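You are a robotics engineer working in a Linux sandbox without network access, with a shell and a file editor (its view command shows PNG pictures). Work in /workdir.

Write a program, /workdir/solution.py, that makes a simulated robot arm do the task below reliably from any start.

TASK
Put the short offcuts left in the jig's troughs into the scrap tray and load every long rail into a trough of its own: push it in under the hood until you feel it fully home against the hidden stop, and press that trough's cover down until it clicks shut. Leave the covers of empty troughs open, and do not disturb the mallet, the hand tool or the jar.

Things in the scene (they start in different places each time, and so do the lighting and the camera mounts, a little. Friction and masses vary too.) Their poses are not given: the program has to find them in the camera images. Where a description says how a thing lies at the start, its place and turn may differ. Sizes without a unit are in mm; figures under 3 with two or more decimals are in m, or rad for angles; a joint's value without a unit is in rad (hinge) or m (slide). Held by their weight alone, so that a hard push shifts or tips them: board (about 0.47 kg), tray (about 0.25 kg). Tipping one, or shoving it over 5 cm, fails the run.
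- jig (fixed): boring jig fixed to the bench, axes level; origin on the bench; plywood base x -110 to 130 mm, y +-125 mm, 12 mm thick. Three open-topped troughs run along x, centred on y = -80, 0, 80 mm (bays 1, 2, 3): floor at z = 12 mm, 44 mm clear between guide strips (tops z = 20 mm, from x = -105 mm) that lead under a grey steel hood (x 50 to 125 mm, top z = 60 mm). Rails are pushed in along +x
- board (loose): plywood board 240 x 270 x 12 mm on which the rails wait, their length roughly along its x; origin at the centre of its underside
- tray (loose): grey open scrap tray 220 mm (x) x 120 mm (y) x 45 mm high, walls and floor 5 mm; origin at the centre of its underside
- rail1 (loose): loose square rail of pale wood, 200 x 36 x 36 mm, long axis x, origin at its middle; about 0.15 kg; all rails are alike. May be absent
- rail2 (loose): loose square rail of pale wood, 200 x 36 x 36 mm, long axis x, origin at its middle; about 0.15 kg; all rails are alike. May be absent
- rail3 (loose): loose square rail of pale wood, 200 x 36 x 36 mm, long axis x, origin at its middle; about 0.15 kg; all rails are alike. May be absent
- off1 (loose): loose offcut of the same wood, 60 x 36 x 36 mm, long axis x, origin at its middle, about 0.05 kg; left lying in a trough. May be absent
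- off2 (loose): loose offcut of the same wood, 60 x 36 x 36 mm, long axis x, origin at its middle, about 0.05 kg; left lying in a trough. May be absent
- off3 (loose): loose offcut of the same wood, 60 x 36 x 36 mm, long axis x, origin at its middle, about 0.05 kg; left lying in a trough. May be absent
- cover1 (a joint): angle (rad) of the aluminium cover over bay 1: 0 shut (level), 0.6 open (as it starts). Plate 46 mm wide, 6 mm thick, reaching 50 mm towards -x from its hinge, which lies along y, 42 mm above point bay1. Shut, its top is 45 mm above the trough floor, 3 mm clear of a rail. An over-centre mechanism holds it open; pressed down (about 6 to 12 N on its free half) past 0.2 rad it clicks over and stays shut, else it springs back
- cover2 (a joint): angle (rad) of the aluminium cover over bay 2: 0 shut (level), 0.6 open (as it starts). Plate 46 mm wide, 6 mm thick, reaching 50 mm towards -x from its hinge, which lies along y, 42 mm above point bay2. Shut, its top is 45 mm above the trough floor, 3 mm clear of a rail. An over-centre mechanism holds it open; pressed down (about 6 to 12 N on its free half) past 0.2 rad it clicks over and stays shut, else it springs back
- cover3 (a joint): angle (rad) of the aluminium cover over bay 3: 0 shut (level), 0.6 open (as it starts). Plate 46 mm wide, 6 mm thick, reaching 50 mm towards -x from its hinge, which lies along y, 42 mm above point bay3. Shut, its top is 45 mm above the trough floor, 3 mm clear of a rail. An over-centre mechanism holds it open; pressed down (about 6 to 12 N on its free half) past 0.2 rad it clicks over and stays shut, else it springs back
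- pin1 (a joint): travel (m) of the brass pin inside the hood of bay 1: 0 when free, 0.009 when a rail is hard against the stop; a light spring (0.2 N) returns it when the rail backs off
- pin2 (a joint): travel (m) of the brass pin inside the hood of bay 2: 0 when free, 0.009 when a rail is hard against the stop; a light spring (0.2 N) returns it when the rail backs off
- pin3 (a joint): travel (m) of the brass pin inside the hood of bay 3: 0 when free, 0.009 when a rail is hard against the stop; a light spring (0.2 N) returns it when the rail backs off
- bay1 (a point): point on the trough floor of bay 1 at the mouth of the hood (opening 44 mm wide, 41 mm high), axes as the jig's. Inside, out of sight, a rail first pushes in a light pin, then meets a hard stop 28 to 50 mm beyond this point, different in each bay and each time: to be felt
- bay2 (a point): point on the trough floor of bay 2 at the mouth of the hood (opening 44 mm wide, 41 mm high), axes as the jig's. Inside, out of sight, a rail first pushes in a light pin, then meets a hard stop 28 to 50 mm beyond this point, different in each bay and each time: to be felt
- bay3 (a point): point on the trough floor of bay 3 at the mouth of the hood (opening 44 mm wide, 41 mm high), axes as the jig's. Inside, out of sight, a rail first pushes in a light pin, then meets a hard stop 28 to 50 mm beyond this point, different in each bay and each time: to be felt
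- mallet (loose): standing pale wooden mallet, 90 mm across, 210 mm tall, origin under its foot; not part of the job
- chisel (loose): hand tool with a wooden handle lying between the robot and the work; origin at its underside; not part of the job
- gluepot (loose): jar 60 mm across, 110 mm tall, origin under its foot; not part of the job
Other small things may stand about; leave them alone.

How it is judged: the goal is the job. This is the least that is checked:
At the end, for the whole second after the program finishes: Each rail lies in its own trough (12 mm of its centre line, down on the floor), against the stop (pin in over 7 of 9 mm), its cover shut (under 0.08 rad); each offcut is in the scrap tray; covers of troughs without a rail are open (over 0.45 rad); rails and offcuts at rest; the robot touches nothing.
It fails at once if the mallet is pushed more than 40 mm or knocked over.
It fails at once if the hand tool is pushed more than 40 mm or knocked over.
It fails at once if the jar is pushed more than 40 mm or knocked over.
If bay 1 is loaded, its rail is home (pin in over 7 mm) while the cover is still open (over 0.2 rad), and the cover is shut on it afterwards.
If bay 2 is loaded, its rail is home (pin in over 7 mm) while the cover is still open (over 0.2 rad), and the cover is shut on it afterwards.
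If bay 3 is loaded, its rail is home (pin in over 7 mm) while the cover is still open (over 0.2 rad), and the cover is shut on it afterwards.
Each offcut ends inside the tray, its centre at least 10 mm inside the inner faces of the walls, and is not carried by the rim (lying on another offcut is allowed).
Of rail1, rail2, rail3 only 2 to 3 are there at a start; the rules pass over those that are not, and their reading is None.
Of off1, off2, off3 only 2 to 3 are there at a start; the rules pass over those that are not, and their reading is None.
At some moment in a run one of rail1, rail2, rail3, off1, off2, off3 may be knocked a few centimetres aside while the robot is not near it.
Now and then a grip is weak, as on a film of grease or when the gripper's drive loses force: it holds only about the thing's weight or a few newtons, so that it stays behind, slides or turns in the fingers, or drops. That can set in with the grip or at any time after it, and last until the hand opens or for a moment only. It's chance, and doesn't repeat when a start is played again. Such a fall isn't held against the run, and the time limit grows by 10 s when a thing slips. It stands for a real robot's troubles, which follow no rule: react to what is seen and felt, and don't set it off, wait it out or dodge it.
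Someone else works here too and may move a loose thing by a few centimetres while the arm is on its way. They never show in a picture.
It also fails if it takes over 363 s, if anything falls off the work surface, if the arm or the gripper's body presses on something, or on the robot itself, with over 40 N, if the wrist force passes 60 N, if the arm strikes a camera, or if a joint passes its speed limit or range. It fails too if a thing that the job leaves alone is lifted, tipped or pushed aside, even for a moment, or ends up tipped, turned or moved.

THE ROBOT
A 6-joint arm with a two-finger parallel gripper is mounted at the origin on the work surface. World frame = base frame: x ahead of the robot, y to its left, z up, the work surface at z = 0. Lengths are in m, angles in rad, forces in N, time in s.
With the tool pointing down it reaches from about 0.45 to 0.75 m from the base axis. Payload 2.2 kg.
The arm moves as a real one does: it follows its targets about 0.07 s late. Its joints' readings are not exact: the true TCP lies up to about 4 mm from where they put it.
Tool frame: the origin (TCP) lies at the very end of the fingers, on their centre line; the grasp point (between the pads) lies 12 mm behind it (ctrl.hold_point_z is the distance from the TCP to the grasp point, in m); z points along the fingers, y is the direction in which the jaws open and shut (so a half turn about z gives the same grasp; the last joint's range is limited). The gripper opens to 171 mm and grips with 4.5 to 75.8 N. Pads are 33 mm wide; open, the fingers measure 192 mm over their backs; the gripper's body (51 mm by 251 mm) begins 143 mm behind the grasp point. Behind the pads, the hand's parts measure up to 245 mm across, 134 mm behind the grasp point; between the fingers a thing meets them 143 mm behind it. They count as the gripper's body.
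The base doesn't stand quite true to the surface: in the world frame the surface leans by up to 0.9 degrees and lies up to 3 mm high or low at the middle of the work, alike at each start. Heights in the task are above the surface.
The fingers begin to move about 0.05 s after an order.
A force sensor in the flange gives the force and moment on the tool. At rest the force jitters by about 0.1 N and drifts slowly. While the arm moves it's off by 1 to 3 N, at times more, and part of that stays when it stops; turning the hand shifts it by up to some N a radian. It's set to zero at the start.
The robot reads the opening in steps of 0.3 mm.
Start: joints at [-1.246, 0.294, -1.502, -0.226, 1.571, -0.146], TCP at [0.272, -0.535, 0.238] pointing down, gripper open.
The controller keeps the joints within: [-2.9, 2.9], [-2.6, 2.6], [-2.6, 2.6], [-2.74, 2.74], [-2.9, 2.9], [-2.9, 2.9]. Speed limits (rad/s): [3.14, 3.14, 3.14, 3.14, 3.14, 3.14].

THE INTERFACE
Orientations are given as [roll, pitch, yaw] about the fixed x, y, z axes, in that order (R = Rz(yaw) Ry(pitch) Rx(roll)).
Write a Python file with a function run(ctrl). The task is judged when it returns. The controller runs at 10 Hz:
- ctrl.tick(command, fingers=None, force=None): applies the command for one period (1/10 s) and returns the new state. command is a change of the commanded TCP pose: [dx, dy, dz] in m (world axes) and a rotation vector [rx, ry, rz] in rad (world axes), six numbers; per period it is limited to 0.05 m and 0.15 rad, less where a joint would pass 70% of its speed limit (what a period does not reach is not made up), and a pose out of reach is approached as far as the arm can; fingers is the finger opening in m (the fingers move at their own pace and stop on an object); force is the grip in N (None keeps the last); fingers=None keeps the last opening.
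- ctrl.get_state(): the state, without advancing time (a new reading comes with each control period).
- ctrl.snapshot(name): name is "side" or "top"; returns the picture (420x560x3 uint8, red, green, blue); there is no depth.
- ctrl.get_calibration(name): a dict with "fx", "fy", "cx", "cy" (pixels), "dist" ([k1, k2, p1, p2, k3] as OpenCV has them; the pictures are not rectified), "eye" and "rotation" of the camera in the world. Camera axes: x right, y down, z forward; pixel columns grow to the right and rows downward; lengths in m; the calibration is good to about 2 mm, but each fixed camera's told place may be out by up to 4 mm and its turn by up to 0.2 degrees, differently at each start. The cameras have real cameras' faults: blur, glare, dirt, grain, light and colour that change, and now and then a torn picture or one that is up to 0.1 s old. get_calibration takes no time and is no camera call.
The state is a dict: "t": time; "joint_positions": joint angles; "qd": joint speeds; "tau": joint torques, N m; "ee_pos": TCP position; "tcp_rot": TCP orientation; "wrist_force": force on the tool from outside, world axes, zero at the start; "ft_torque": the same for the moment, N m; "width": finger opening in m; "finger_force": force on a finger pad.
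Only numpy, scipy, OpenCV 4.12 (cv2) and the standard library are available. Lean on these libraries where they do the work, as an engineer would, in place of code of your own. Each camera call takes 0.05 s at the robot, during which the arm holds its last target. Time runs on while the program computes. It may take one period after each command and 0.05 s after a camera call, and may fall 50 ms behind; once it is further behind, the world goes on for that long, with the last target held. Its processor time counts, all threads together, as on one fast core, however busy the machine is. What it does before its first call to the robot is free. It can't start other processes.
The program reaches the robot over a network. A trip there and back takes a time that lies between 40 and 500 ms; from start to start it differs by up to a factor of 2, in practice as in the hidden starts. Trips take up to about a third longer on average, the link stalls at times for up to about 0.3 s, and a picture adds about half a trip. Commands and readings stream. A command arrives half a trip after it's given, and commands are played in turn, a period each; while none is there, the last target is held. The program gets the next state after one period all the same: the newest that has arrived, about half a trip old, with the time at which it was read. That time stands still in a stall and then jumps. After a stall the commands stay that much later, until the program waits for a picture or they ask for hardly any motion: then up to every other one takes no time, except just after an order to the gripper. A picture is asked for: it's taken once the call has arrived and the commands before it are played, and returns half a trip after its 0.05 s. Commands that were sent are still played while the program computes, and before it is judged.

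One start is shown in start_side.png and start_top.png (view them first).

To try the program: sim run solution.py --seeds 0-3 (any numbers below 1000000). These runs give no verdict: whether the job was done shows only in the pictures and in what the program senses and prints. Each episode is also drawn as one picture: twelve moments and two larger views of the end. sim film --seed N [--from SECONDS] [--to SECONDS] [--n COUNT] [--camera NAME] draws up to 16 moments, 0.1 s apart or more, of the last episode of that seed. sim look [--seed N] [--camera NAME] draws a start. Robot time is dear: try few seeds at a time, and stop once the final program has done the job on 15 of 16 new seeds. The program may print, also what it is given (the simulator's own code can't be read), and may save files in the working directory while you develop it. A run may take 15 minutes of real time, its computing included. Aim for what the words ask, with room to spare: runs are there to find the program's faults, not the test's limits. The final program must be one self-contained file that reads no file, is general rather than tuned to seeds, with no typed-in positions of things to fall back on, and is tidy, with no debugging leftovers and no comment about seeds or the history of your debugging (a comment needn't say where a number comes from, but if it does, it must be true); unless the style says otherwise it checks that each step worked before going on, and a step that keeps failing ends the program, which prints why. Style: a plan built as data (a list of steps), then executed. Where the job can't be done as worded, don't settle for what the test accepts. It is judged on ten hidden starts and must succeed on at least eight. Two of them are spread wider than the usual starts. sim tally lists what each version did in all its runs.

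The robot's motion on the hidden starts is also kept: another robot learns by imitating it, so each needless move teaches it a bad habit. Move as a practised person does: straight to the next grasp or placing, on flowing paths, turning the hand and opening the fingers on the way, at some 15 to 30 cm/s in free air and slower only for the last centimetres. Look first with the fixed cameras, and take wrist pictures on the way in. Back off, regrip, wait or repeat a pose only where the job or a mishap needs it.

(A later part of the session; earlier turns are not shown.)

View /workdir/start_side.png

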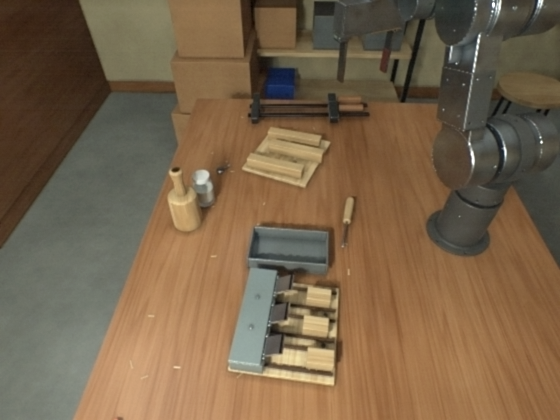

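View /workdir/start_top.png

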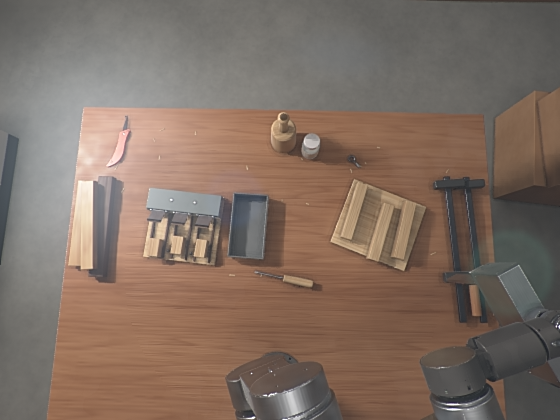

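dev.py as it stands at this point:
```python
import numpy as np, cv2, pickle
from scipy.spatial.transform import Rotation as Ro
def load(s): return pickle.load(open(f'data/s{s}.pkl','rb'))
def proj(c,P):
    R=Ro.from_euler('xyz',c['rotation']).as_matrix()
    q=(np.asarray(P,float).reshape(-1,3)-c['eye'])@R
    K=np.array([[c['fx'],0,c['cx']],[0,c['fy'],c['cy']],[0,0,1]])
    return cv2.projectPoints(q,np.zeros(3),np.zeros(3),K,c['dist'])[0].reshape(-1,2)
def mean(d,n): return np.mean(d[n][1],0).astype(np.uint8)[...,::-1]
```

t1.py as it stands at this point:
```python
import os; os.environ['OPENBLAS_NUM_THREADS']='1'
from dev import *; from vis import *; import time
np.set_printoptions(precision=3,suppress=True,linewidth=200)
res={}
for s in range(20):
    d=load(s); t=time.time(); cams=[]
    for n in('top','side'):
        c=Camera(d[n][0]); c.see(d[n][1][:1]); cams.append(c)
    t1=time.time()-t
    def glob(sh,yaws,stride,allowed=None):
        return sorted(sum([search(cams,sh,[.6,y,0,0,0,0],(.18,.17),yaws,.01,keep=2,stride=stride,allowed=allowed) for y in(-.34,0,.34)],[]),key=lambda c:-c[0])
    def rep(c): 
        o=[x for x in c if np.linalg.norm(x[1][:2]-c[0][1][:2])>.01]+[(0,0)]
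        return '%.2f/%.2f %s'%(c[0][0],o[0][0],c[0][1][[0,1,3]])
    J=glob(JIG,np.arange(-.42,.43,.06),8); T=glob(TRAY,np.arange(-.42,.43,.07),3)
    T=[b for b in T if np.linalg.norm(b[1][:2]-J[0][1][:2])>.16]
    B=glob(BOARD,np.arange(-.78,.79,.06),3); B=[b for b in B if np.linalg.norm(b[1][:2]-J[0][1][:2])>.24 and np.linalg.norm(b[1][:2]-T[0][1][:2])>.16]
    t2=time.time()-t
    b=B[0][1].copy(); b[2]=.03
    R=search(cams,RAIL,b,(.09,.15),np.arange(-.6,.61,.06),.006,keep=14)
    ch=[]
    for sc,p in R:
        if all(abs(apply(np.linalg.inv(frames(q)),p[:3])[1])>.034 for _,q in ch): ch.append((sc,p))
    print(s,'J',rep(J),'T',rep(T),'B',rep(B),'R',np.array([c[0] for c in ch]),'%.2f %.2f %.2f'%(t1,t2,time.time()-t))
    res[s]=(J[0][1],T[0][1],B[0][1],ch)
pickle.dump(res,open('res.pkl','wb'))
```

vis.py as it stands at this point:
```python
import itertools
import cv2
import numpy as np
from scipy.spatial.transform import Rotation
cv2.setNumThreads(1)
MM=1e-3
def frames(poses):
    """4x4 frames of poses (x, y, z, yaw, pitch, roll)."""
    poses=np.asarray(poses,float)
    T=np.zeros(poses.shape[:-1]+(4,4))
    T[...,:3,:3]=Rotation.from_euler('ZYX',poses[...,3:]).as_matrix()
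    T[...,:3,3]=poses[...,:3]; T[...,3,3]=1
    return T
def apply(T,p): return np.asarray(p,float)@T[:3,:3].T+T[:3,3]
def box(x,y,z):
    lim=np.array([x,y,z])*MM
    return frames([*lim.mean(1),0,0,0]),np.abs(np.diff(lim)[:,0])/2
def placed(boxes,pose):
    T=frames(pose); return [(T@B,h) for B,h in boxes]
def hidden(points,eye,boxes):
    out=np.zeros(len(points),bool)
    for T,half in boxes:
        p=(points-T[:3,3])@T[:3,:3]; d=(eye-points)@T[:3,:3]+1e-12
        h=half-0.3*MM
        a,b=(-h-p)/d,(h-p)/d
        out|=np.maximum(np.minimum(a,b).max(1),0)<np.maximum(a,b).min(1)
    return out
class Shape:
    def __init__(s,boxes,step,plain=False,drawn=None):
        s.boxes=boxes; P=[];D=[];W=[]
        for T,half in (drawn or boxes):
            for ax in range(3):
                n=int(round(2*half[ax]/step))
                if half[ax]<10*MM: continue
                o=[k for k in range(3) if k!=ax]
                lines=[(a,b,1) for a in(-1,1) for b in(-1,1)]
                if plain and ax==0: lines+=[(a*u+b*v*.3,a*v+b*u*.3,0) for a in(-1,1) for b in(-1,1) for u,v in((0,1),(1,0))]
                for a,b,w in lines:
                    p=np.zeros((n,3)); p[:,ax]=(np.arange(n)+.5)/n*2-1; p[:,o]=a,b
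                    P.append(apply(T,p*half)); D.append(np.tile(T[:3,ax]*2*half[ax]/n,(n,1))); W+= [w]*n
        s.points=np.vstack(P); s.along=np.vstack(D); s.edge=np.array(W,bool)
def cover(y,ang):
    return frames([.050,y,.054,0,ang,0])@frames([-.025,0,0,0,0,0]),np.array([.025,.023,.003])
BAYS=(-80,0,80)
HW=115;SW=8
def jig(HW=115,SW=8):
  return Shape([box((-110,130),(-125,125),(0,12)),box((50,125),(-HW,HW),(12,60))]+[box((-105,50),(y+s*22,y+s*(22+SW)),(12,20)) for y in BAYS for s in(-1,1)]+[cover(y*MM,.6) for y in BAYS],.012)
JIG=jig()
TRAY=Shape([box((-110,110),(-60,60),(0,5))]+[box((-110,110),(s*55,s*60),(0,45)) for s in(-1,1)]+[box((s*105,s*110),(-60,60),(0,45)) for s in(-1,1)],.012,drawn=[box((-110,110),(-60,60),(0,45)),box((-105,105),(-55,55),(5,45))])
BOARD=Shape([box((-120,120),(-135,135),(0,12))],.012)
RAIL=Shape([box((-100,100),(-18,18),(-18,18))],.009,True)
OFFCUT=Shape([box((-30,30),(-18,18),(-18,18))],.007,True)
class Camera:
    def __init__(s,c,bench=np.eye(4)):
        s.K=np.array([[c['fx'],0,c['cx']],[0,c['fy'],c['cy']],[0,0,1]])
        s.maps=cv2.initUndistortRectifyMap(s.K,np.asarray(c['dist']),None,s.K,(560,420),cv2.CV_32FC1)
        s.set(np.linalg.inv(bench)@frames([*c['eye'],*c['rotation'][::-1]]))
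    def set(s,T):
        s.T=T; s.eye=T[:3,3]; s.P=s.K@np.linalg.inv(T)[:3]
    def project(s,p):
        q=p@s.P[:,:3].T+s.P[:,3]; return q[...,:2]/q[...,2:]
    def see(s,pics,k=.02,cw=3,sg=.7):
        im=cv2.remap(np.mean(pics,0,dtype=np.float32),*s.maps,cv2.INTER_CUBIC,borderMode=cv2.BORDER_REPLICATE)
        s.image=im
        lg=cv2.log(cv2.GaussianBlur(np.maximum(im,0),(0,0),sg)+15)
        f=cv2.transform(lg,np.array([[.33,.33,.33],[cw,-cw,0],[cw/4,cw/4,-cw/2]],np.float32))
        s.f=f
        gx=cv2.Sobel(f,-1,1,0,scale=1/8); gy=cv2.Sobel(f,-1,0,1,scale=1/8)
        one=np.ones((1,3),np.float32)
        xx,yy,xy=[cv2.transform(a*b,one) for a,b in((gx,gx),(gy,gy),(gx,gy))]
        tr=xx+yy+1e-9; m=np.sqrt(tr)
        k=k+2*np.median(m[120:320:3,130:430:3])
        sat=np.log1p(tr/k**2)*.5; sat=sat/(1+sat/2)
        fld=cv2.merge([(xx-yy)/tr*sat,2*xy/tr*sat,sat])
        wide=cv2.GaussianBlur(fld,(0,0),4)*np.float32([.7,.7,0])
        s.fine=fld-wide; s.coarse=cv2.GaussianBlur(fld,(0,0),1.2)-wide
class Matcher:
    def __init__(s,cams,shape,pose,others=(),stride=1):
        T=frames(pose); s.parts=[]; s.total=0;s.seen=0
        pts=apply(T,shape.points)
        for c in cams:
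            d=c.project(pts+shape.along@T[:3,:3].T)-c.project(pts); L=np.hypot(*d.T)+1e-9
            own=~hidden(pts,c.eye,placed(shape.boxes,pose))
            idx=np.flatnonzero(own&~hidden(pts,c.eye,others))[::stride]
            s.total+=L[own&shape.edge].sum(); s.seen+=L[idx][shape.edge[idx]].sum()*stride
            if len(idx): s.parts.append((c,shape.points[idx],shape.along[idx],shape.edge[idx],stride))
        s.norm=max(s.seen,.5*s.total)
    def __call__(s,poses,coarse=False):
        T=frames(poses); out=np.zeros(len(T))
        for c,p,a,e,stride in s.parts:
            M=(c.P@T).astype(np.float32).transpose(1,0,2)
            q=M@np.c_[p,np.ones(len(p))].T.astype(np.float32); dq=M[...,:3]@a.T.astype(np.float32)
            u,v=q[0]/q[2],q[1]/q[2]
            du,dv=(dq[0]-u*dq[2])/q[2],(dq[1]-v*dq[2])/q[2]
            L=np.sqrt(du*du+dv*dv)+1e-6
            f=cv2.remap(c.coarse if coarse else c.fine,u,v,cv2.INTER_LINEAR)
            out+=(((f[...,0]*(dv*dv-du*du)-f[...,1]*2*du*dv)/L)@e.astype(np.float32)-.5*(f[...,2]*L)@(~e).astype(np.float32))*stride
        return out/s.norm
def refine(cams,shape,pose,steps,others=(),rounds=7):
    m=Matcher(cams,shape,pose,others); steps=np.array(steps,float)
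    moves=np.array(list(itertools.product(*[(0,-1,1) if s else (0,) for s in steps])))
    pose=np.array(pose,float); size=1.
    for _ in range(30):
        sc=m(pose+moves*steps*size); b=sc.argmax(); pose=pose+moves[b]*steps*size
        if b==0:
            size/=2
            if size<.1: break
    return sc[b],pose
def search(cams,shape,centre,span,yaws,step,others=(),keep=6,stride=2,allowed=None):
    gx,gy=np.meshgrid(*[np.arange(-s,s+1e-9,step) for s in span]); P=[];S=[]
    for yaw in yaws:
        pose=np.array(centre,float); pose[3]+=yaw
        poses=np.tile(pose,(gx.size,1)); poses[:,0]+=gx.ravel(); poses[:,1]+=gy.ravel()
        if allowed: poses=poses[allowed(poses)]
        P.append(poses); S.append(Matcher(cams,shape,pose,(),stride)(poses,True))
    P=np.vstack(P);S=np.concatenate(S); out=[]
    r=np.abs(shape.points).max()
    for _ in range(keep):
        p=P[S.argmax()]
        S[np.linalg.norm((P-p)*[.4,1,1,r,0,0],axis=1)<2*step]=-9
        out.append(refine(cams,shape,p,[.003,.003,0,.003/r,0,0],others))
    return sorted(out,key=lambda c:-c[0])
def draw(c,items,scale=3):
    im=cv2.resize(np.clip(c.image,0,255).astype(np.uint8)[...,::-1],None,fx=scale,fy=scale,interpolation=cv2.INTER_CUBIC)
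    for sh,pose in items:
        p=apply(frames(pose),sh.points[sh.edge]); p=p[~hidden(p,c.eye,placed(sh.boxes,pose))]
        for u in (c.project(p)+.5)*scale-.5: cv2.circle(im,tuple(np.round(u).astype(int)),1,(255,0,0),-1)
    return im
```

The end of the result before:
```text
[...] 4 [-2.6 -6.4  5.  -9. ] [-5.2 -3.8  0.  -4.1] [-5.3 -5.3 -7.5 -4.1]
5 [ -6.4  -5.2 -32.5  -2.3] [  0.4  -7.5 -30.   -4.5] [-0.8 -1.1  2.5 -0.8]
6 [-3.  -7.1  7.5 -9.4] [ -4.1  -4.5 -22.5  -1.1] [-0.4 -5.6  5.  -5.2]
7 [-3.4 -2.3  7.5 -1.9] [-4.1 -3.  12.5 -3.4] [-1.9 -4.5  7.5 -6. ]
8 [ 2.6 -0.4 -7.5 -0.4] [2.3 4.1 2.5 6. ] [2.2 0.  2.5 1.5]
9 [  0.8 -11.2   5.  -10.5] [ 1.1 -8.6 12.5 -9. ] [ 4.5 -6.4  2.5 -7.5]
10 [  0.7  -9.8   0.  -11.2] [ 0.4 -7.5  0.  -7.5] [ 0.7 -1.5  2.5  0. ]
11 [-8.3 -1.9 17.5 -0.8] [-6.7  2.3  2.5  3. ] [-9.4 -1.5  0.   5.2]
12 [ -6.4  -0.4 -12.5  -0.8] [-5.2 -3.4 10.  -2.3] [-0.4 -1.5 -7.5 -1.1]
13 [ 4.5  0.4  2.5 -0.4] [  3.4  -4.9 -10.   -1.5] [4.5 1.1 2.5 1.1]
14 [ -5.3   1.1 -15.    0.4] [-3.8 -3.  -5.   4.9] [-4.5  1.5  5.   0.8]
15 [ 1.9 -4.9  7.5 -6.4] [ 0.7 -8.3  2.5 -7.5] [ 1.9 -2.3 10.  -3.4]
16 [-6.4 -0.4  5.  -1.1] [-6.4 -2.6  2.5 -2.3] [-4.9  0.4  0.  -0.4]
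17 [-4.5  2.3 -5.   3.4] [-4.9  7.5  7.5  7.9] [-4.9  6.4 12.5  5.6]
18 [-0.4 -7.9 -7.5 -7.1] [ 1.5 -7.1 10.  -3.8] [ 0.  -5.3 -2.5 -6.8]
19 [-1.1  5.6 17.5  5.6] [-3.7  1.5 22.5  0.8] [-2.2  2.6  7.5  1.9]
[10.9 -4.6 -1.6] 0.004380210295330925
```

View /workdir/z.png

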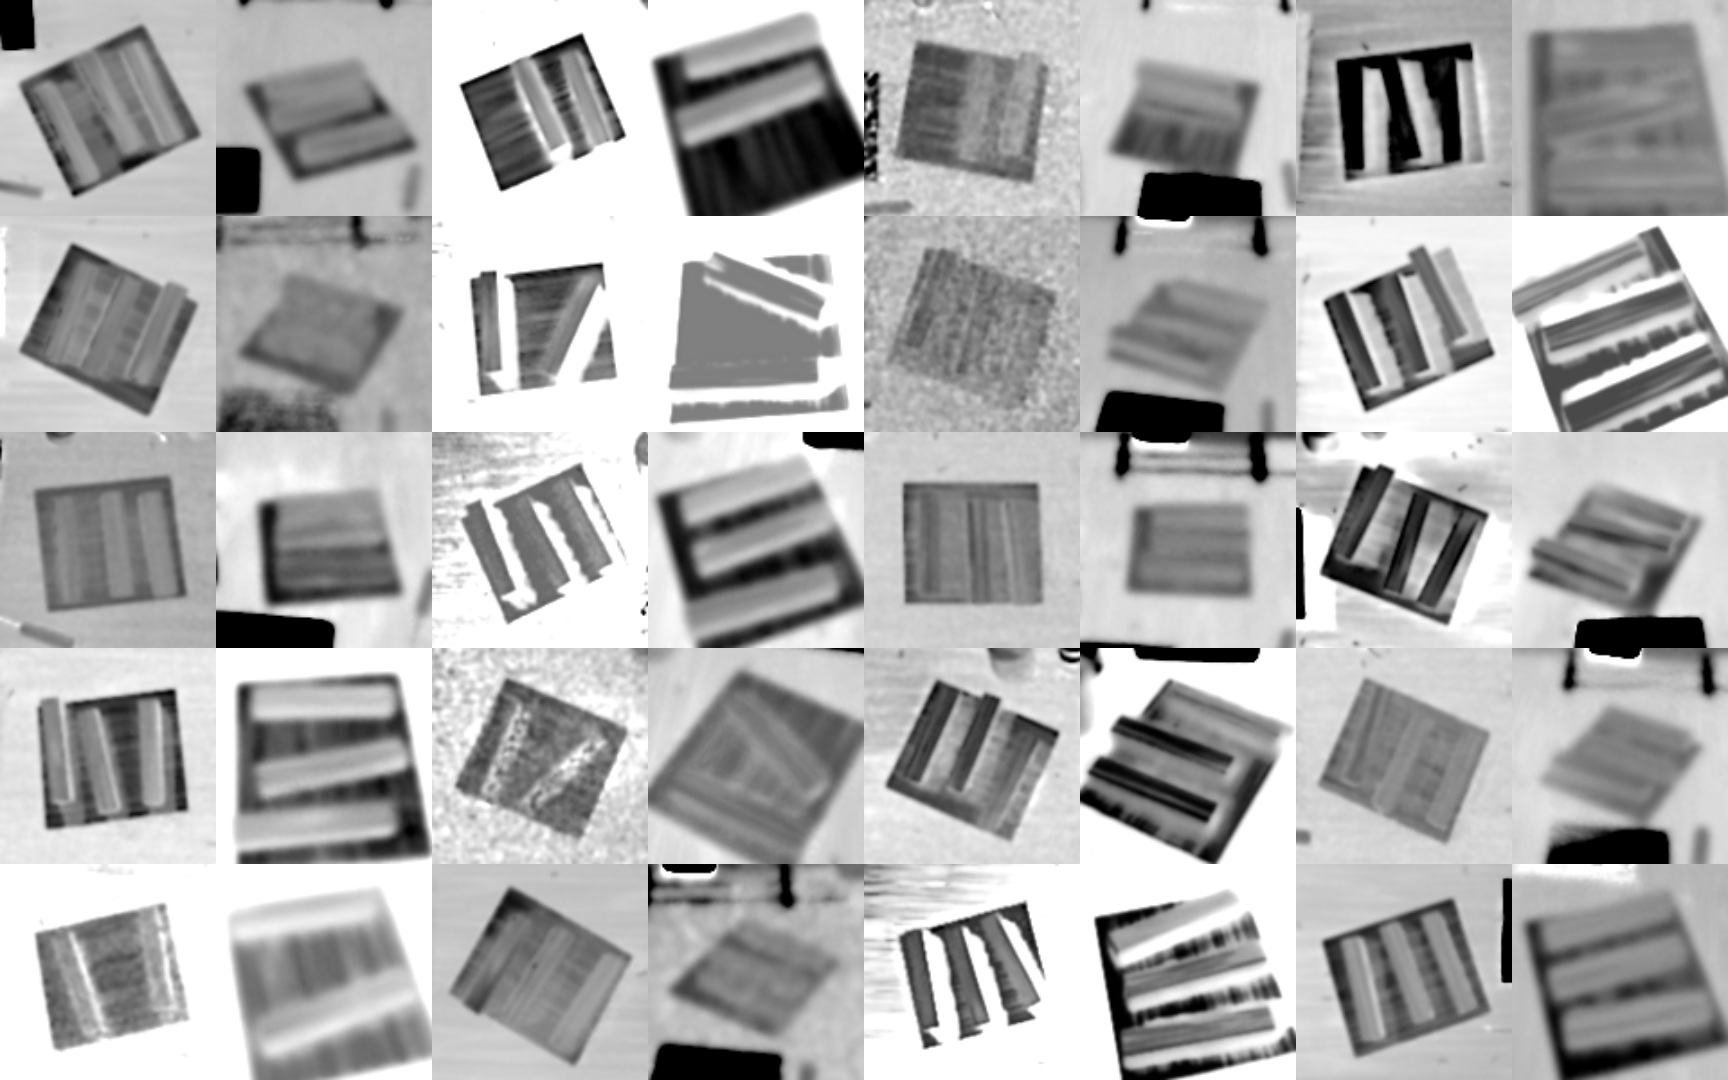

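```bash
cd /workdir; cat > probe.py <<'E'
import numpy as np, pickle
from scipy.spatial.transform import Rotation as Ro
def run(ctrl):
    s=ctrl.get_state(); p=s['ee_pos'].copy(); R=Ro.from_euler('xyz',s['tcp_rot']); log=[]; pics=[]
    def step(q,Q,**k):
        nonlocal p,R,s
        s=ctrl.tick(np.r_[q-p,(Q*R.inv()).as_rotvec()],**k); p,R=q.copy(),Q; log.append((p,R.as_euler('xyz'),s))
    def go(q,Q,v=.2,**k):
        q=np.array(q); p0,R0=p,R; w=(Q*R0.inv()).as_rotvec(); n=int(max(np.linalg.norm(q-p)/v,np.linalg.norm(w)/.7)*10)+3
        for i in range(1,n+1):
            u=(1-np.cos(np.pi*i/n))/2; step(p0+(q-p0)*u,Ro.from_rotvec(w*u)*R0,**k)
    D=Ro.from_euler('xyz',[np.pi,0,0]); np.set_printoptions(precision=4,suppress=True,linewidth=200)
    for x,y in[(.40,-.47),(.72,-.17),(.44,.06),(.36,.48),(.58,.48)]:
        go([x,y,.12],D,fingers=0.0,force=20); go([x,y,.018],D)
        for _ in range(6): step(p,R)
        f0=s['wrist_force'].copy(); print('at',p,s['ee_pos']-p,s['tcp_rot'],f0,s['joint_positions'])
        pics.append([ctrl.snapshot(n) for n in('top','side')])
        while s['wrist_force'][2]-f0[2]<3 and p[2]>-.02: step(p-[0,0,.0004],R)
        for _ in range(5): step(p,R)
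        for a,_,b in log[-9:]: print('   %.2f cmd %.4f'%(b['t'],a[2]),b['ee_pos'],b['wrist_force']-f0)
        go([x,y,.12],D)
    pickle.dump((log,pics),open('probe.pkl','wb'))
E
sim run probe.py --seeds 0; python3 - <<'E'
from dev import *
log,pics=pickle.load(open('probe.pkl','rb')); np.set_printoptions(precision=4,suppress=True,linewidth=200)
for i,(p,r,s) in enumerate(log[:36]): print(i,round(s['t'],2),p,s['ee_pos'],s['wrist_force'].round(1),s['width'],s['finger_force'])
cv2.imwrite('z.png',np.vstack([np.hstack([p[k] for p in pics[1:4]]) for k in(0,1)])[...,::-1])
E
```

View /workdir/z.png

```text
seed 0: stopped at 35.08 s: the force at the wrist passed 60 N (35.08 s)
  peaks (forces smoothed over 0.04 s; joint_speed as a share of its limit): {'wrist_N': 60.37, 'joint_speed': 0.32}
  printed:
    at [ 0.4   -0.47   0.018] [ 0.002  -0.0056  0.0067] [ 3.1383 -0.016   0.0002] [-6.9606 -2.2621 -0.9399] [-1.0161  0.706  -1.7315 -0.8779  1.5827 -1.0162]
       10.01 cmd -0.0072 [ 0.4018 -0.4754  0.0001] [-0.6742 -0.8975  1.0653]
       10.11 cmd -0.0076 [ 0.4018 -0.4754 -0.0003] [-0.6973 -0.5327  1.343 ]
       10.18 cmd -0.0080 [ 0.4018 -0.4754 -0.0006] [-0.2968 -0.4681  0.9879]
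       10.31 cmd -0.0084 [ 0.4018 -0.4754 -0.001 ] [-1.6217  1.1061  3.8925]
       10.39 cmd -0.0084 [ 0.4018 -0.4754 -0.0011] [-4.4083  5.9127 10.6833]
       10.51 cmd -0.0084 [ 0.4018 -0.4754 -0.0011] [-7.5856 10.9207 17.9458]
       10.60 cmd -0.0084 [ 0.4018 -0.4754 -0.0011] [-8.3963 12.6181 20.8347]
       10.70 cmd -0.0084 [ 0.4018 -0.4754 -0.0011] [-8.5088 12.5998 20.5291]
       10.79 cmd -0.0084 [ 0.4018 -0.4754 -0.0011] [-8.7963 12.5173 20.4789]
    at [ 0.72  -0.17   0.018] [ 0.0019 -0.0054  0.0066] [ 3.1389 -0.016   0.    ] [-7.9005 -2.7047 -0.2713] [-0.3576  1.0028 -1.1174 -0.5653  1.5739 -0.3576]
       21.89 cmd -0.0052 [ 0.7218 -0.1754  0.0021] [0.521  0.2338 0.0382]
       22.01 cmd -0.0056 [ 0.7218 -0.1754  0.0018] [-0.0677  0.6932  0.7055]
       22.08 cmd -0.0060 [ 0.722  -0.1754  0.0018] [-0.8392  0.7719  2.415 ]
       22.15 cmd -0.0064 [ 0.7221 -0.1754  0.0018] [-5.6422  2.5491  8.979 ]
       22.15 cmd -0.0064 [ 0.7221 -0.1754  0.0018] [-5.6422  2.5491  8.979 ]
       22.40 cmd -0.0064 [ 0.7221 -0.1754  0.0017] [-11.8022   4.5273  15.3403]
       22.49 cmd -0.0064 [ 0.7221 -0.1755  0.0017] [-11.979    4.6486  15.3722]
       22.60 cmd -0.0064 [ 0.7221 -0.1755  0.0017] [-15.4792   5.7978  19.3522]
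       22.69 cmd -0.0064 [ 0.7221 -0.1755  0.0017] [-15.5324   5.716   19.387 ]
    at [0.44  0.06  0.018] [ 0.0014 -0.0055  0.0052] [ 3.1395 -0.0112 -0.0002] [-7.501  -1.6738 -1.2995] [-0.074   0.3877 -2.4308 -1.259   1.5695 -0.0738]
seed 0 drawn, picture: /workdir/pics/film_21_0.png
1 run
Traceback (most recent call last):
  File "<stdin>", line 2, in <module>
FileNotFoundError: [Errno 2] No such file or directory: 'probe.pkl'
```

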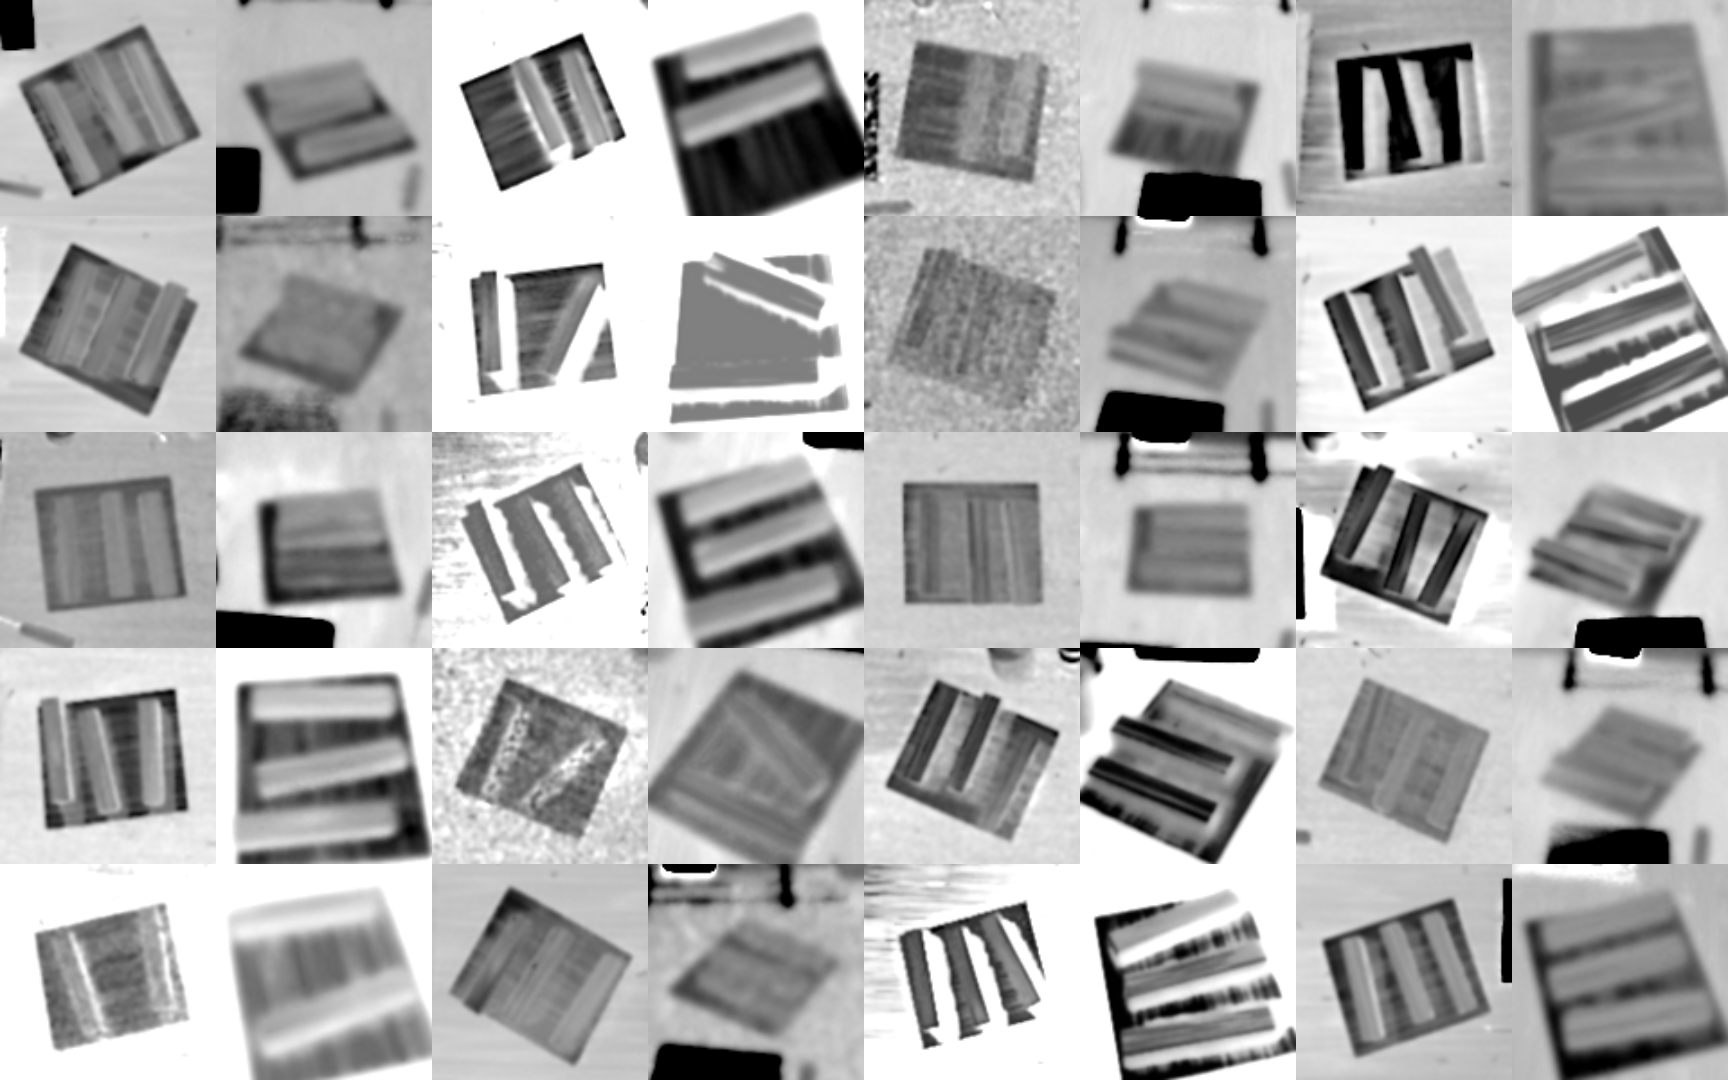

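```bash
cd /workdir; sed -i 's/^JIG=jig()/JIG=jig(124,7.5)/' vis.py; cat >> vis.py <<'E'
from scipy.optimize import least_squares
BENCH=frames([0,0,-.0013-.55*.012,0,-.012,-.005])
def align(cams,items):
    marks=[]
    for sh,p in items:
        fits=[refine([c],sh,p,[.003,.003,0,0,0,0]) for c in cams]
        h=sh.points[:,2].mean()
        marks.append(([np.linalg.solve(c.K,[*c.project(f[1][:3]+[0,0,h]),1]) for c,f in zip(cams,fits)],h,min(1,min(f[0] for f in fits)/.25)**2))
    def moved(x): return [c.T@frames(d*[.002,.002,.002,.0018,.0018,.0018]) for c,d in zip(cams,x.reshape(2,6))]
    def res(x):
        r=[x]
        for rays,h,w in marks:
            P=[T[:3,3]+T[:3,:3]@ray*(h-T[2,3])/(T[2,:3]@ray) for T,ray in zip(moved(x),rays)]
            r.append((P[0]-P[1])[:2]/.001*w)
        return np.concatenate(r)
    x=least_squares(res,np.zeros(12),loss='soft_l1',f_scale=2).x
    for c,T in zip(cams,moved(x)): c.set(T)
def discount(c,items):
    o=np.zeros(c.fine.shape,np.float32); boxes=sum([placed(sh.boxes,p) for sh,p in items],[])
    for sh,p in items:
        T=frames(p); v=~hidden(apply(T,sh.points),c.eye,boxes)
        A,B=[c.project(apply(T,(sh.points+s*sh.along)[v])) for s in(-.5,.5)]
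        for a,b in zip(A,B):
            t=2*np.arctan2(*(b-a)[::-1]); cv2.line(o,np.round(a*16).astype(int),np.round(b*16).astype(int),(-np.cos(t),-np.sin(t),0),2,shift=4)
    o=cv2.GaussianBlur(o,(0,0),.7)
    for f in(c.fine,c.coarse): f-=.8*np.maximum((f*o).sum(2),0)[...,None]*o
E
cat > t4.py <<'E'
import os; os.environ['OPENBLAS_NUM_THREADS']='1'
from dev import *; from vis import *; import time
np.set_printoptions(precision=3,suppress=True,linewidth=200)
res=pickle.load(open('res.pkl','rb')); gt={}; rows=[]; rows2=[]
NR=[3,2,2,3,3,2,3,3,3,3,3,3,3,2,3,3,2,3,3,3]; NO=[3,2,2,2,2,2,3,3,2,2,3,2,3,2,3,3,3,3,3,2]
for s in range(20):
    d=load(s); cams=[]
    for n in('top','side'):
        c=Camera(d[n][0],BENCH); c.see(d[n][1],k=.01); cams.append(c)
    items=list(zip((JIG,TRAY,BOARD),res[s])); align(cams,items)
    items=[(sh,refine(cams,sh,p,[.003,.003,0,.02,0,0])[1]) for sh,p in items]
    for c in cams: discount(c,items)
    b=items[2][1].copy(); b[2]=.03
    R=search(cams,RAIL,b,(.09,.15),np.arange(-.6,.61,.06),.006,keep=20); ch=[]
    for sc,p in R:
        if all(abs(apply(np.linalg.inv(frames(q)),p[:3])[1])>.04 for _,q in ch): ch.append((sc,p))
    j=items[0][1]; b=j.copy(); b[:3]=apply(frames(j),[-.06,0,.03])
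    R=search(cams,OFFCUT,b,(.08,.15),[0],.005,placed(JIG.boxes,j),keep=20); co=[]
    for sc,p in R:
        if all(np.linalg.norm(p[:2]-q[:2])>.05 for _,q in co): co.append((sc,p))
    print(s,NR[s],np.array([c[0] for c in ch[:5]]),NO[s],np.array([c[0] for c in co[:5]]),[apply(np.linalg.inv(frames(j)),p[:3])[:2] for _,p in co[:NO[s]]])
    gt[s]=([c.T for c in cams],[p for _,p in items],[p for _,p in ch[:NR[s]]],[p for _,p in co[:NO[s]]])
    for rr,k in((rows,2),(rows2,0)):
      row=[]
      for c in cams:
        im=draw(c,[(RAIL,p) for p in gt[s][2]]+[(OFFCUT,p) for p in gt[s][3]]); u=c.project(items[k][1][:3]+[0,0,.02])*3; w=int(370/np.linalg.norm(c.eye-items[k][1][:3]))
        row.append(cv2.resize(cv2.getRectSubPix(im,(w,w),tuple(u)),(250,250),interpolation=cv2.INTER_AREA))
      rr.append(np.hstack(row))
for f,rr in(('z',rows),('z2',rows2)): cv2.imwrite(f+'.png',np.vstack([np.hstack(rr[i:i+4]) for i in range(0,20,4)]))
pickle.dump(gt,open('gt.pkl','wb'))
E
python3 t4.py
```

View /workdir/z.png

```text
0 3 [0.124 0.122 0.092 0.04 ] 3 [0.209 0.104 0.089 0.028 0.016] [array([-0.06 , -0.002]), array([-0.081, -0.085]), array([-0.079,  0.082])]
1 2 [0.177 0.157 0.037 0.033] 2 [0.178 0.061 0.056 0.018 0.009] [array([-0.073,  0.081]), array([-0.142, -0.043])]
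2 2 [ 0.173  0.093  0.054 -0.002] 2 [0.181 0.069 0.066 0.048 0.04 ] [array([-0.077,  0.077]), array([-0.144,  0.   ])]
3 3 [0.132 0.119 0.116 0.03 ] 2 [0.129 0.115 0.064 0.063 0.014] [array([-0.073,  0.003]), array([-0.082, -0.08 ])]
4 3 [0.145 0.141 0.107] 2 [0.119 0.061 0.058 0.048 0.032] [array([-0.045,  0.078]), array([-0.142, -0.026])]
5 2 [0.176 0.083 0.059] 2 [0.199 0.075 0.072 0.065 0.036] [array([-0.071, -0.005]), array([-0.15 ,  0.099])]
6 3 [0.204 0.178 0.171] 3 [0.178 0.173 0.141 0.04  0.039] [array([-0.063, -0.   ]), array([-0.056, -0.082]), array([-0.051,  0.08 ])]
7 3 [0.222 0.181 0.174 0.003] 3 [ 0.17   0.12   0.025  0.022 -0.004] [array([-0.072, -0.084]), array([-0.052, -0.005]), array([-0.146,  0.026])]
8 3 [0.165 0.157 0.144] 2 [0.203 0.166 0.04  0.035 0.029] [array([-0.077, -0.001]), array([-0.062,  0.08 ])]
9 3 [ 0.146  0.141  0.12  -0.042] 2 [0.164 0.053 0.039 0.028 0.009] [array([-0.068, -0.081]), array([-0.133,  0.165])]
10 3 [0.069 0.05  0.049] 3 [0.141 0.136 0.067 0.059 0.049] [array([-0.055,  0.077]), array([-0.07 , -0.001]), array([-0.074, -0.076])]
11 3 [0.214 0.175 0.146] 2 [0.212 0.154 0.039 0.03  0.029] [array([-0.062, -0.004]), array([-0.04 , -0.082])]
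12 3 [ 0.203  0.191  0.188  0.018 -0.015] 3 [0.136 0.13  0.04  0.039 0.038] [array([-0.053, -0.076]), array([-0.058,  0.077]), array([-0.074,  0.002])]
13 2 [ 0.172  0.121 -0.005 -0.014] 2 [0.153 0.073 0.05  0.049 0.026] [array([-0.071, -0.083]), array([-0.141, -0.008])]
14 3 [ 0.179  0.144  0.077 -0.021] 3 [0.247 0.078 0.039 0.038 0.004] [array([-0.062, -0.078]), array([-0.052,  0.078]), array([-0.157, -0.106])]
15 3 [0.19  0.158 0.116] 3 [0.167 0.165 0.031 0.03  0.018] [array([-0.062,  0.082]), array([-0.064, -0.002]), array([-0.15 ,  0.091])]
16 2 [0.239 0.18  0.039 0.026 0.025] 3 [0.176 0.138 0.062 0.05  0.044] [array([-0.041, -0.082]), array([-0.073,  0.006]), array([-0.076,  0.084])]
17 3 [0.208 0.152 0.109] 3 [0.163 0.115 0.104 0.04  0.031] [array([-0.055,  0.08 ]), array([-0.078, -0.078]), array([-0.054,  0.003])]
18 3 [0.165 0.16  0.141] 3 [0.133 0.127 0.049 0.046 0.034] [array([-0.077,  0.076]), array([-0.075, -0.082]), array([-0.064, -0.002])]
19 3 [0.185 0.141 0.099] 2 [0.063 0.043 0.036 0.018 0.011] [array([-0.077,  0.081]), array([-0.114,  0.153])]
```

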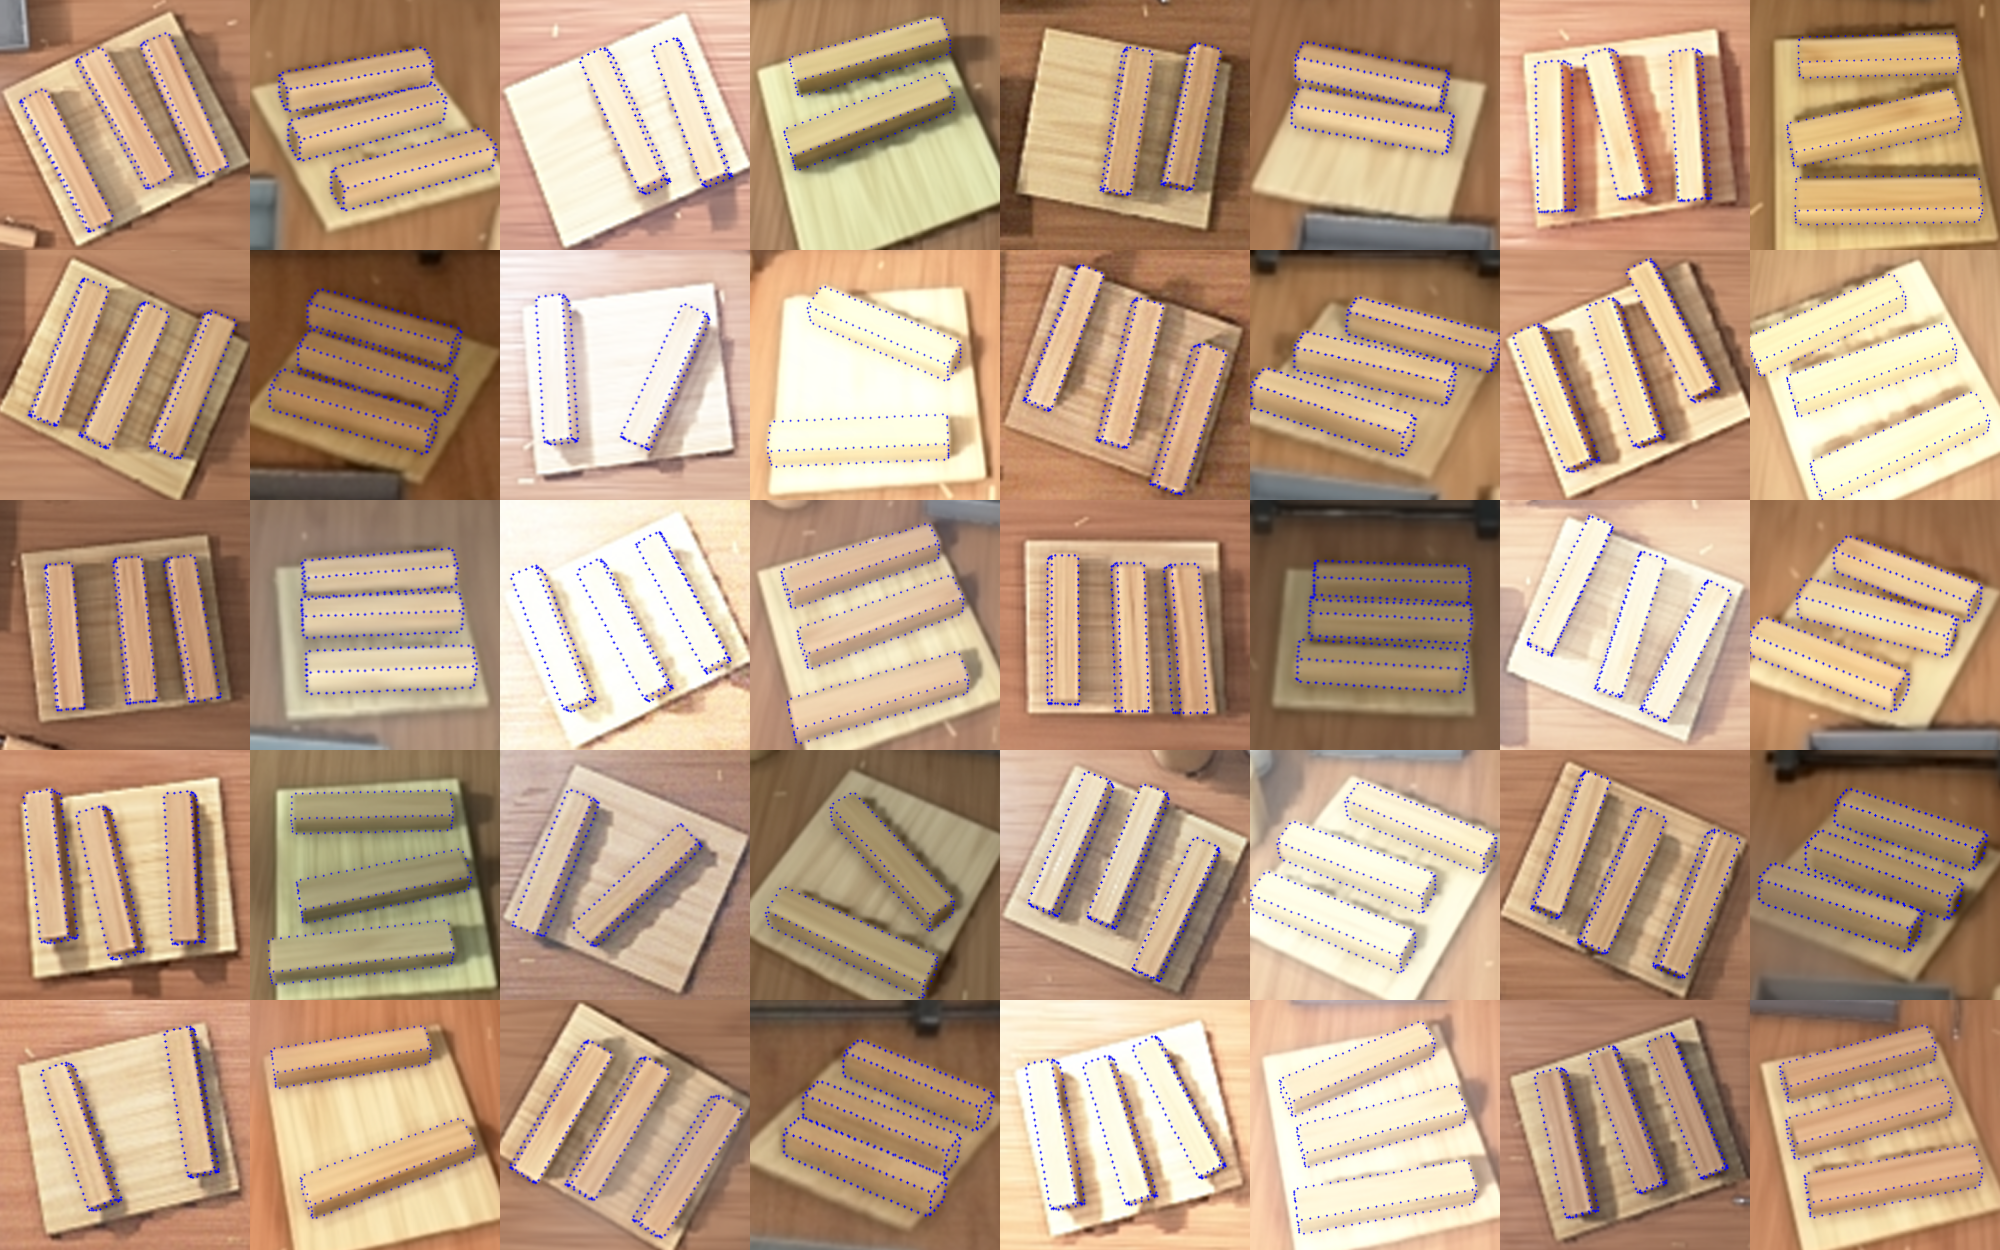

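```bash
cd /workdir; cat > t5.py <<'E'
import os; os.environ['OPENBLAS_NUM_THREADS']='1'
from dev import *; from vis import *; from multiprocessing import Pool
np.set_printoptions(precision=2,suppress=True,linewidth=200)
gt=pickle.load(open('gt.pkl','rb'))
OB={1:'23',2:'13',3:'12',4:'23',5:'23',8:'23',9:'13',11:'12',13:'13',19:'23'}
names='eTopLong eBotLong eTopEnd eOtherEnd inAlong inAcross bright dark known grey chromaLow rawTopLong rawEnd'.split()
def extra(c,items):
    o=np.zeros(c.fine.shape[:2],np.float32); boxes=sum([placed(sh.boxes,p) for sh,p in items],[])
    for sh,p in items:
        T=frames(p); v=~hidden(apply(T,sh.points),c.eye,boxes)
        for a,b in zip(*[c.project(apply(T,(sh.points+s*sh.along)[v])) for s in(-.5,.5)]): cv2.line(o,np.round(a*16).astype(int),np.round(b*16).astype(int),1,2,shift=4)
    L=c.f[...,0]; rel=L-cv2.blur(L,(25,25)); sd=np.sqrt(cv2.blur(rel*rel,(41,41)))+.02; rel=np.clip(rel/sd,-2,1)
    y=c.f[...,2]; y=y/(cv2.blur(y,(81,81))+.02)
    c.x=cv2.merge([np.maximum(rel,0),np.minimum(rel,0),cv2.GaussianBlur(o,(0,0),.7),np.minimum(y-.5,0)])
def feats(cams,sh,pose,others):
    T=frames(pose); pts=apply(T,sh.points); F=np.zeros(13); tot=0; ta=1e-6; half=sh.boxes[0][1]
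    nrm=np.where(np.abs(sh.points/half)>.999,np.sign(sh.points),0)@T[:3,:3].T
    lng=sh.along[:,0]>0; top=sh.points[:,2]>.0179
    for c in cams:
        u=c.project(pts).astype(np.float32); d=c.project(pts+sh.along@T[:3,:3].T)-u; L=np.hypot(*d.T)+1e-9
        vis=~hidden(pts,c.eye,placed(sh.boxes,pose)+others); du,dv=d.T/L
        g=lambda im:cv2.remap(im,u[None,:,0],u[None,:,1],cv2.INTER_LINEAR)[0]
        f,r,x=g(c.fine),g(c.raw),g(c.x); al=lambda f:f[:,0]*(dv*dv-du*du)-f[:,1]*2*du*dv
        w=L*vis*sh.edge; tot+=w.sum(); e=al(f)*w
        ray=c.eye-pts; wi=L*vis*~sh.edge*np.clip((nrm*ray).sum(1)/np.linalg.norm(ray,axis=1)-.3,0,1); ta+=wi.sum()
        F+=[e[lng&top].sum(),e[lng&~top].sum(),e[~lng&top].sum(),e[~lng&~top].sum(),wi@(r[:,2]-al(r))/2,wi@(r[:,2]+al(r))/2,*(wi@x),0,(al(r)*w)[lng].sum(),(al(r)*w)[~lng].sum()]
    F[[0,1,2,3,11,12]]/=tot+1e-6; F[4:11]/=ta; return F
def one(s):
    d=load(s); Ts,its,rails,_=gt[s]; items=list(zip((JIG,TRAY,BOARD),its)); cams=[Camera(d[n][0]) for n in d]; rng=np.random.default_rng(s)
    def see(sl):
        for c,n,T in zip(cams,d,Ts): c.set(T); c.see(d[n][1][sl],k=.01); discount(c,items); extra(c,items)
    see(slice(0,3)); j=its[0]; jb=placed(JIG.boxes,j); offs=[]
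    for b in OB.get(s,'123'):
        P=[np.r_[apply(frames(j),[x,(int(b)-2)*.08+y,.03]),j[3:]] for x in np.arange(-.09,-.035,.002) for y in(-.003,0,.003)]
        F=np.array([feats(cams,OFFCUT,p,jb) for p in P]); offs.append(P[(F[:,:4].sum(1)-.2*F[:,4]).argmax()])
    out=[]
    for k in range(3):
        see(slice(k,k+1))
        for sh,G,base,span,yaws in((RAIL,rails,its[2],(.1,.17),np.arange(-.6,.61,.06)),(OFFCUT,offs,np.r_[apply(frames(j),[-.08,0,0]),j[3:]],(.07,.16),np.arange(-.6,.61,.2))):
            b=base.copy(); b[2]=.03
            N=[p for _,p in search(cams,sh,b,span,yaws,.006,jb,keep=30)]
            for g in G:
                for dx,dy in[(.012,0),(-.012,0),(.025,0),(-.025,0),(0,.01),(0,-.01),(0,.04),(0,-.04),(0,.08),(0,-.08)]: N.append(np.r_[apply(frames(g),[dx,dy,0]),g[3:]])
            for p in N:
                e=min(np.linalg.norm((p-g)*[1,1,1,.06,0,0]) for g in G)
                if e>.009: out.append((s,sh is RAIL,0,e,*feats(cams,sh,p,jb)))
            for g in G: out.append((s,sh is RAIL,1,0,*feats(cams,sh,g,jb)))
    return out,offs
if __name__=='__main__':
    r=Pool(4).map(one,range(20)); np.save('X.npy',np.array(sum([a for a,_ in r],[]),float))
    pickle.dump({s:gt[s][:3]+(r[s][1],) for s in gt},open('gt2.pkl','wb'))
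E
sed -i 's/s.fine=fld-wide;/s.raw=fld; s.fine=fld-wide;/' vis.py; time python3 t5.py; cat > t6.py <<'E'
from t5 import *; from scipy.optimize import minimize
X=np.load('X.npy')
for nm,sel in(('rail',X[:,1]==1),('off',X[:,1]==0),('both',X[:,1]>=0)):
  for cols in(range(13),range(10)):
    D=X[sel]; F=D[:,4:][:,list(cols)]; y=D[:,2]*2-1; wt=np.where(y>0,5,1)
    w=minimize(lambda w:(wt*np.logaddexp(0,-y*(F@w[:-1]+w[-1]))).sum()+.01*w[:-1]@w[:-1],np.zeros(F.shape[1]+1)).x; z=F@w[:-1]+w[-1]
    print(nm,dict(zip(names,w[:-1].round(1).tolist())),w[-1]); print('   pos',np.sort(z[y>0])[:6],np.median(z[y>0]),'far',np.sort(z[D[:,3]>.04])[-5:],'near',np.sort(z[y<0])[-5:])
E
python3 t6.py
```

```text
rail {'eTopLong': 19.4, 'eBotLong': 8.5, 'eTopEnd': 57.7, 'eOtherEnd': 33.7, 'inAlong': -63.6, 'inAcross': -8.4, 'bright': 0.6, 'dark': 3.3, 'known': 0.4, 'grey': -0.8, 'chromaLow': 0.0, 'rawTopLong': 6.0, 'rawEnd': 48.0} -5.374834634386775
   pos [-1.41 -1.11 -0.76 -0.69 -0.64 -0.56] 2.7830836873867755 far [-1.69 -1.69 -1.69 -1.67 -1.39] near [2.58 2.62 2.63 2.78 2.84]
rail {'eTopLong': 25.5, 'eBotLong': 16.7, 'eTopEnd': 82.5, 'eOtherEnd': 66.0, 'inAlong': -63.7, 'inAcross': -4.5, 'bright': 0.2, 'dark': 3.4, 'known': -1.5, 'grey': -0.6} -3.679895427840539
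   pos [-1.13 -0.87 -0.84 -0.77 -0.74 -0.58] 2.452912144519015 far [-2.6  -2.59 -2.58 -2.55 -2.2 ] near [1.52 1.52 1.86 1.95 2.1 ]
off {'eTopLong': 33.9, 'eBotLong': -9.5, 'eTopEnd': 30.0, 'eOtherEnd': 21.2, 'inAlong': -18.7, 'inAcross': -8.8, 'bright': 6.1, 'dark': 1.5, 'known': -11.9, 'grey': 0.2, 'chromaLow': 0.0, 'rawTopLong': 32.6, 'rawEnd': 20.9} -9.936764361743768
   pos [0.33 0.33 0.34 0.37 0.38 0.41] 5.798925814980059 far [-3.02 -3.01 -2.16 -2.16 -2.16] near [0.07 0.86 1.35 1.59 1.61]
off {'eTopLong': 62.2, 'eBotLong': 9.3, 'eTopEnd': 48.6, 'eOtherEnd': 25.2, 'inAlong': -17.2, 'inAcross': 1.0, 'bright': 6.0, 'dark': 0.5, 'known': -6.6, 'grey': -0.8} -7.574646055574858
   pos [-2.19 -2.19 -2.17  0.84  0.93  1.05] 3.8746561187436894 far [-2.56 -2.2  -2.2  -2.04 -1.92] near [1.03 1.2  1.28 1.28 1.28]
both {'eTopLong': 12.9, 'eBotLong': -14.2, 'eTopEnd': 66.4, 'eOtherEnd': 33.2, 'inAlong': -63.3, 'inAcross': -9.2, 'bright': -0.9, 'dark': 3.7, 'known': -1.2, 'grey': -3.5, 'chromaLow': 0.0, 'rawTopLong': 21.9, 'rawEnd': 23.2} -6.035877200781091
   pos [-2.39 -2.27 -2.19 -1.65 -1.22 -1.08] 3.497660247771652 far [-2.54 -2.37 -2.28 -2.28 -2.28] near [3.36 3.37 3.82 3.92 4.02]
both {'eTopLong': 37.9, 'eBotLong': 11.7, 'eTopEnd': 88.0, 'eOtherEnd': 47.7, 'inAlong': -58.3, 'inAcross': -4.9, 'bright': -0.0, 'dark': 3.4, 'known': -0.4, 'grey': -2.4} -4.923979534580088
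   pos [-5.11 -5.   -4.95 -1.47 -1.39 -1.25] 2.909916858082293 far [-1.96 -1.9  -1.88 -1.88 -1.88] near [2.68 2.69 2.71 2.81 2.99]

real	0m15.352s
user	0m44.098s
sys	0m0.948s
```

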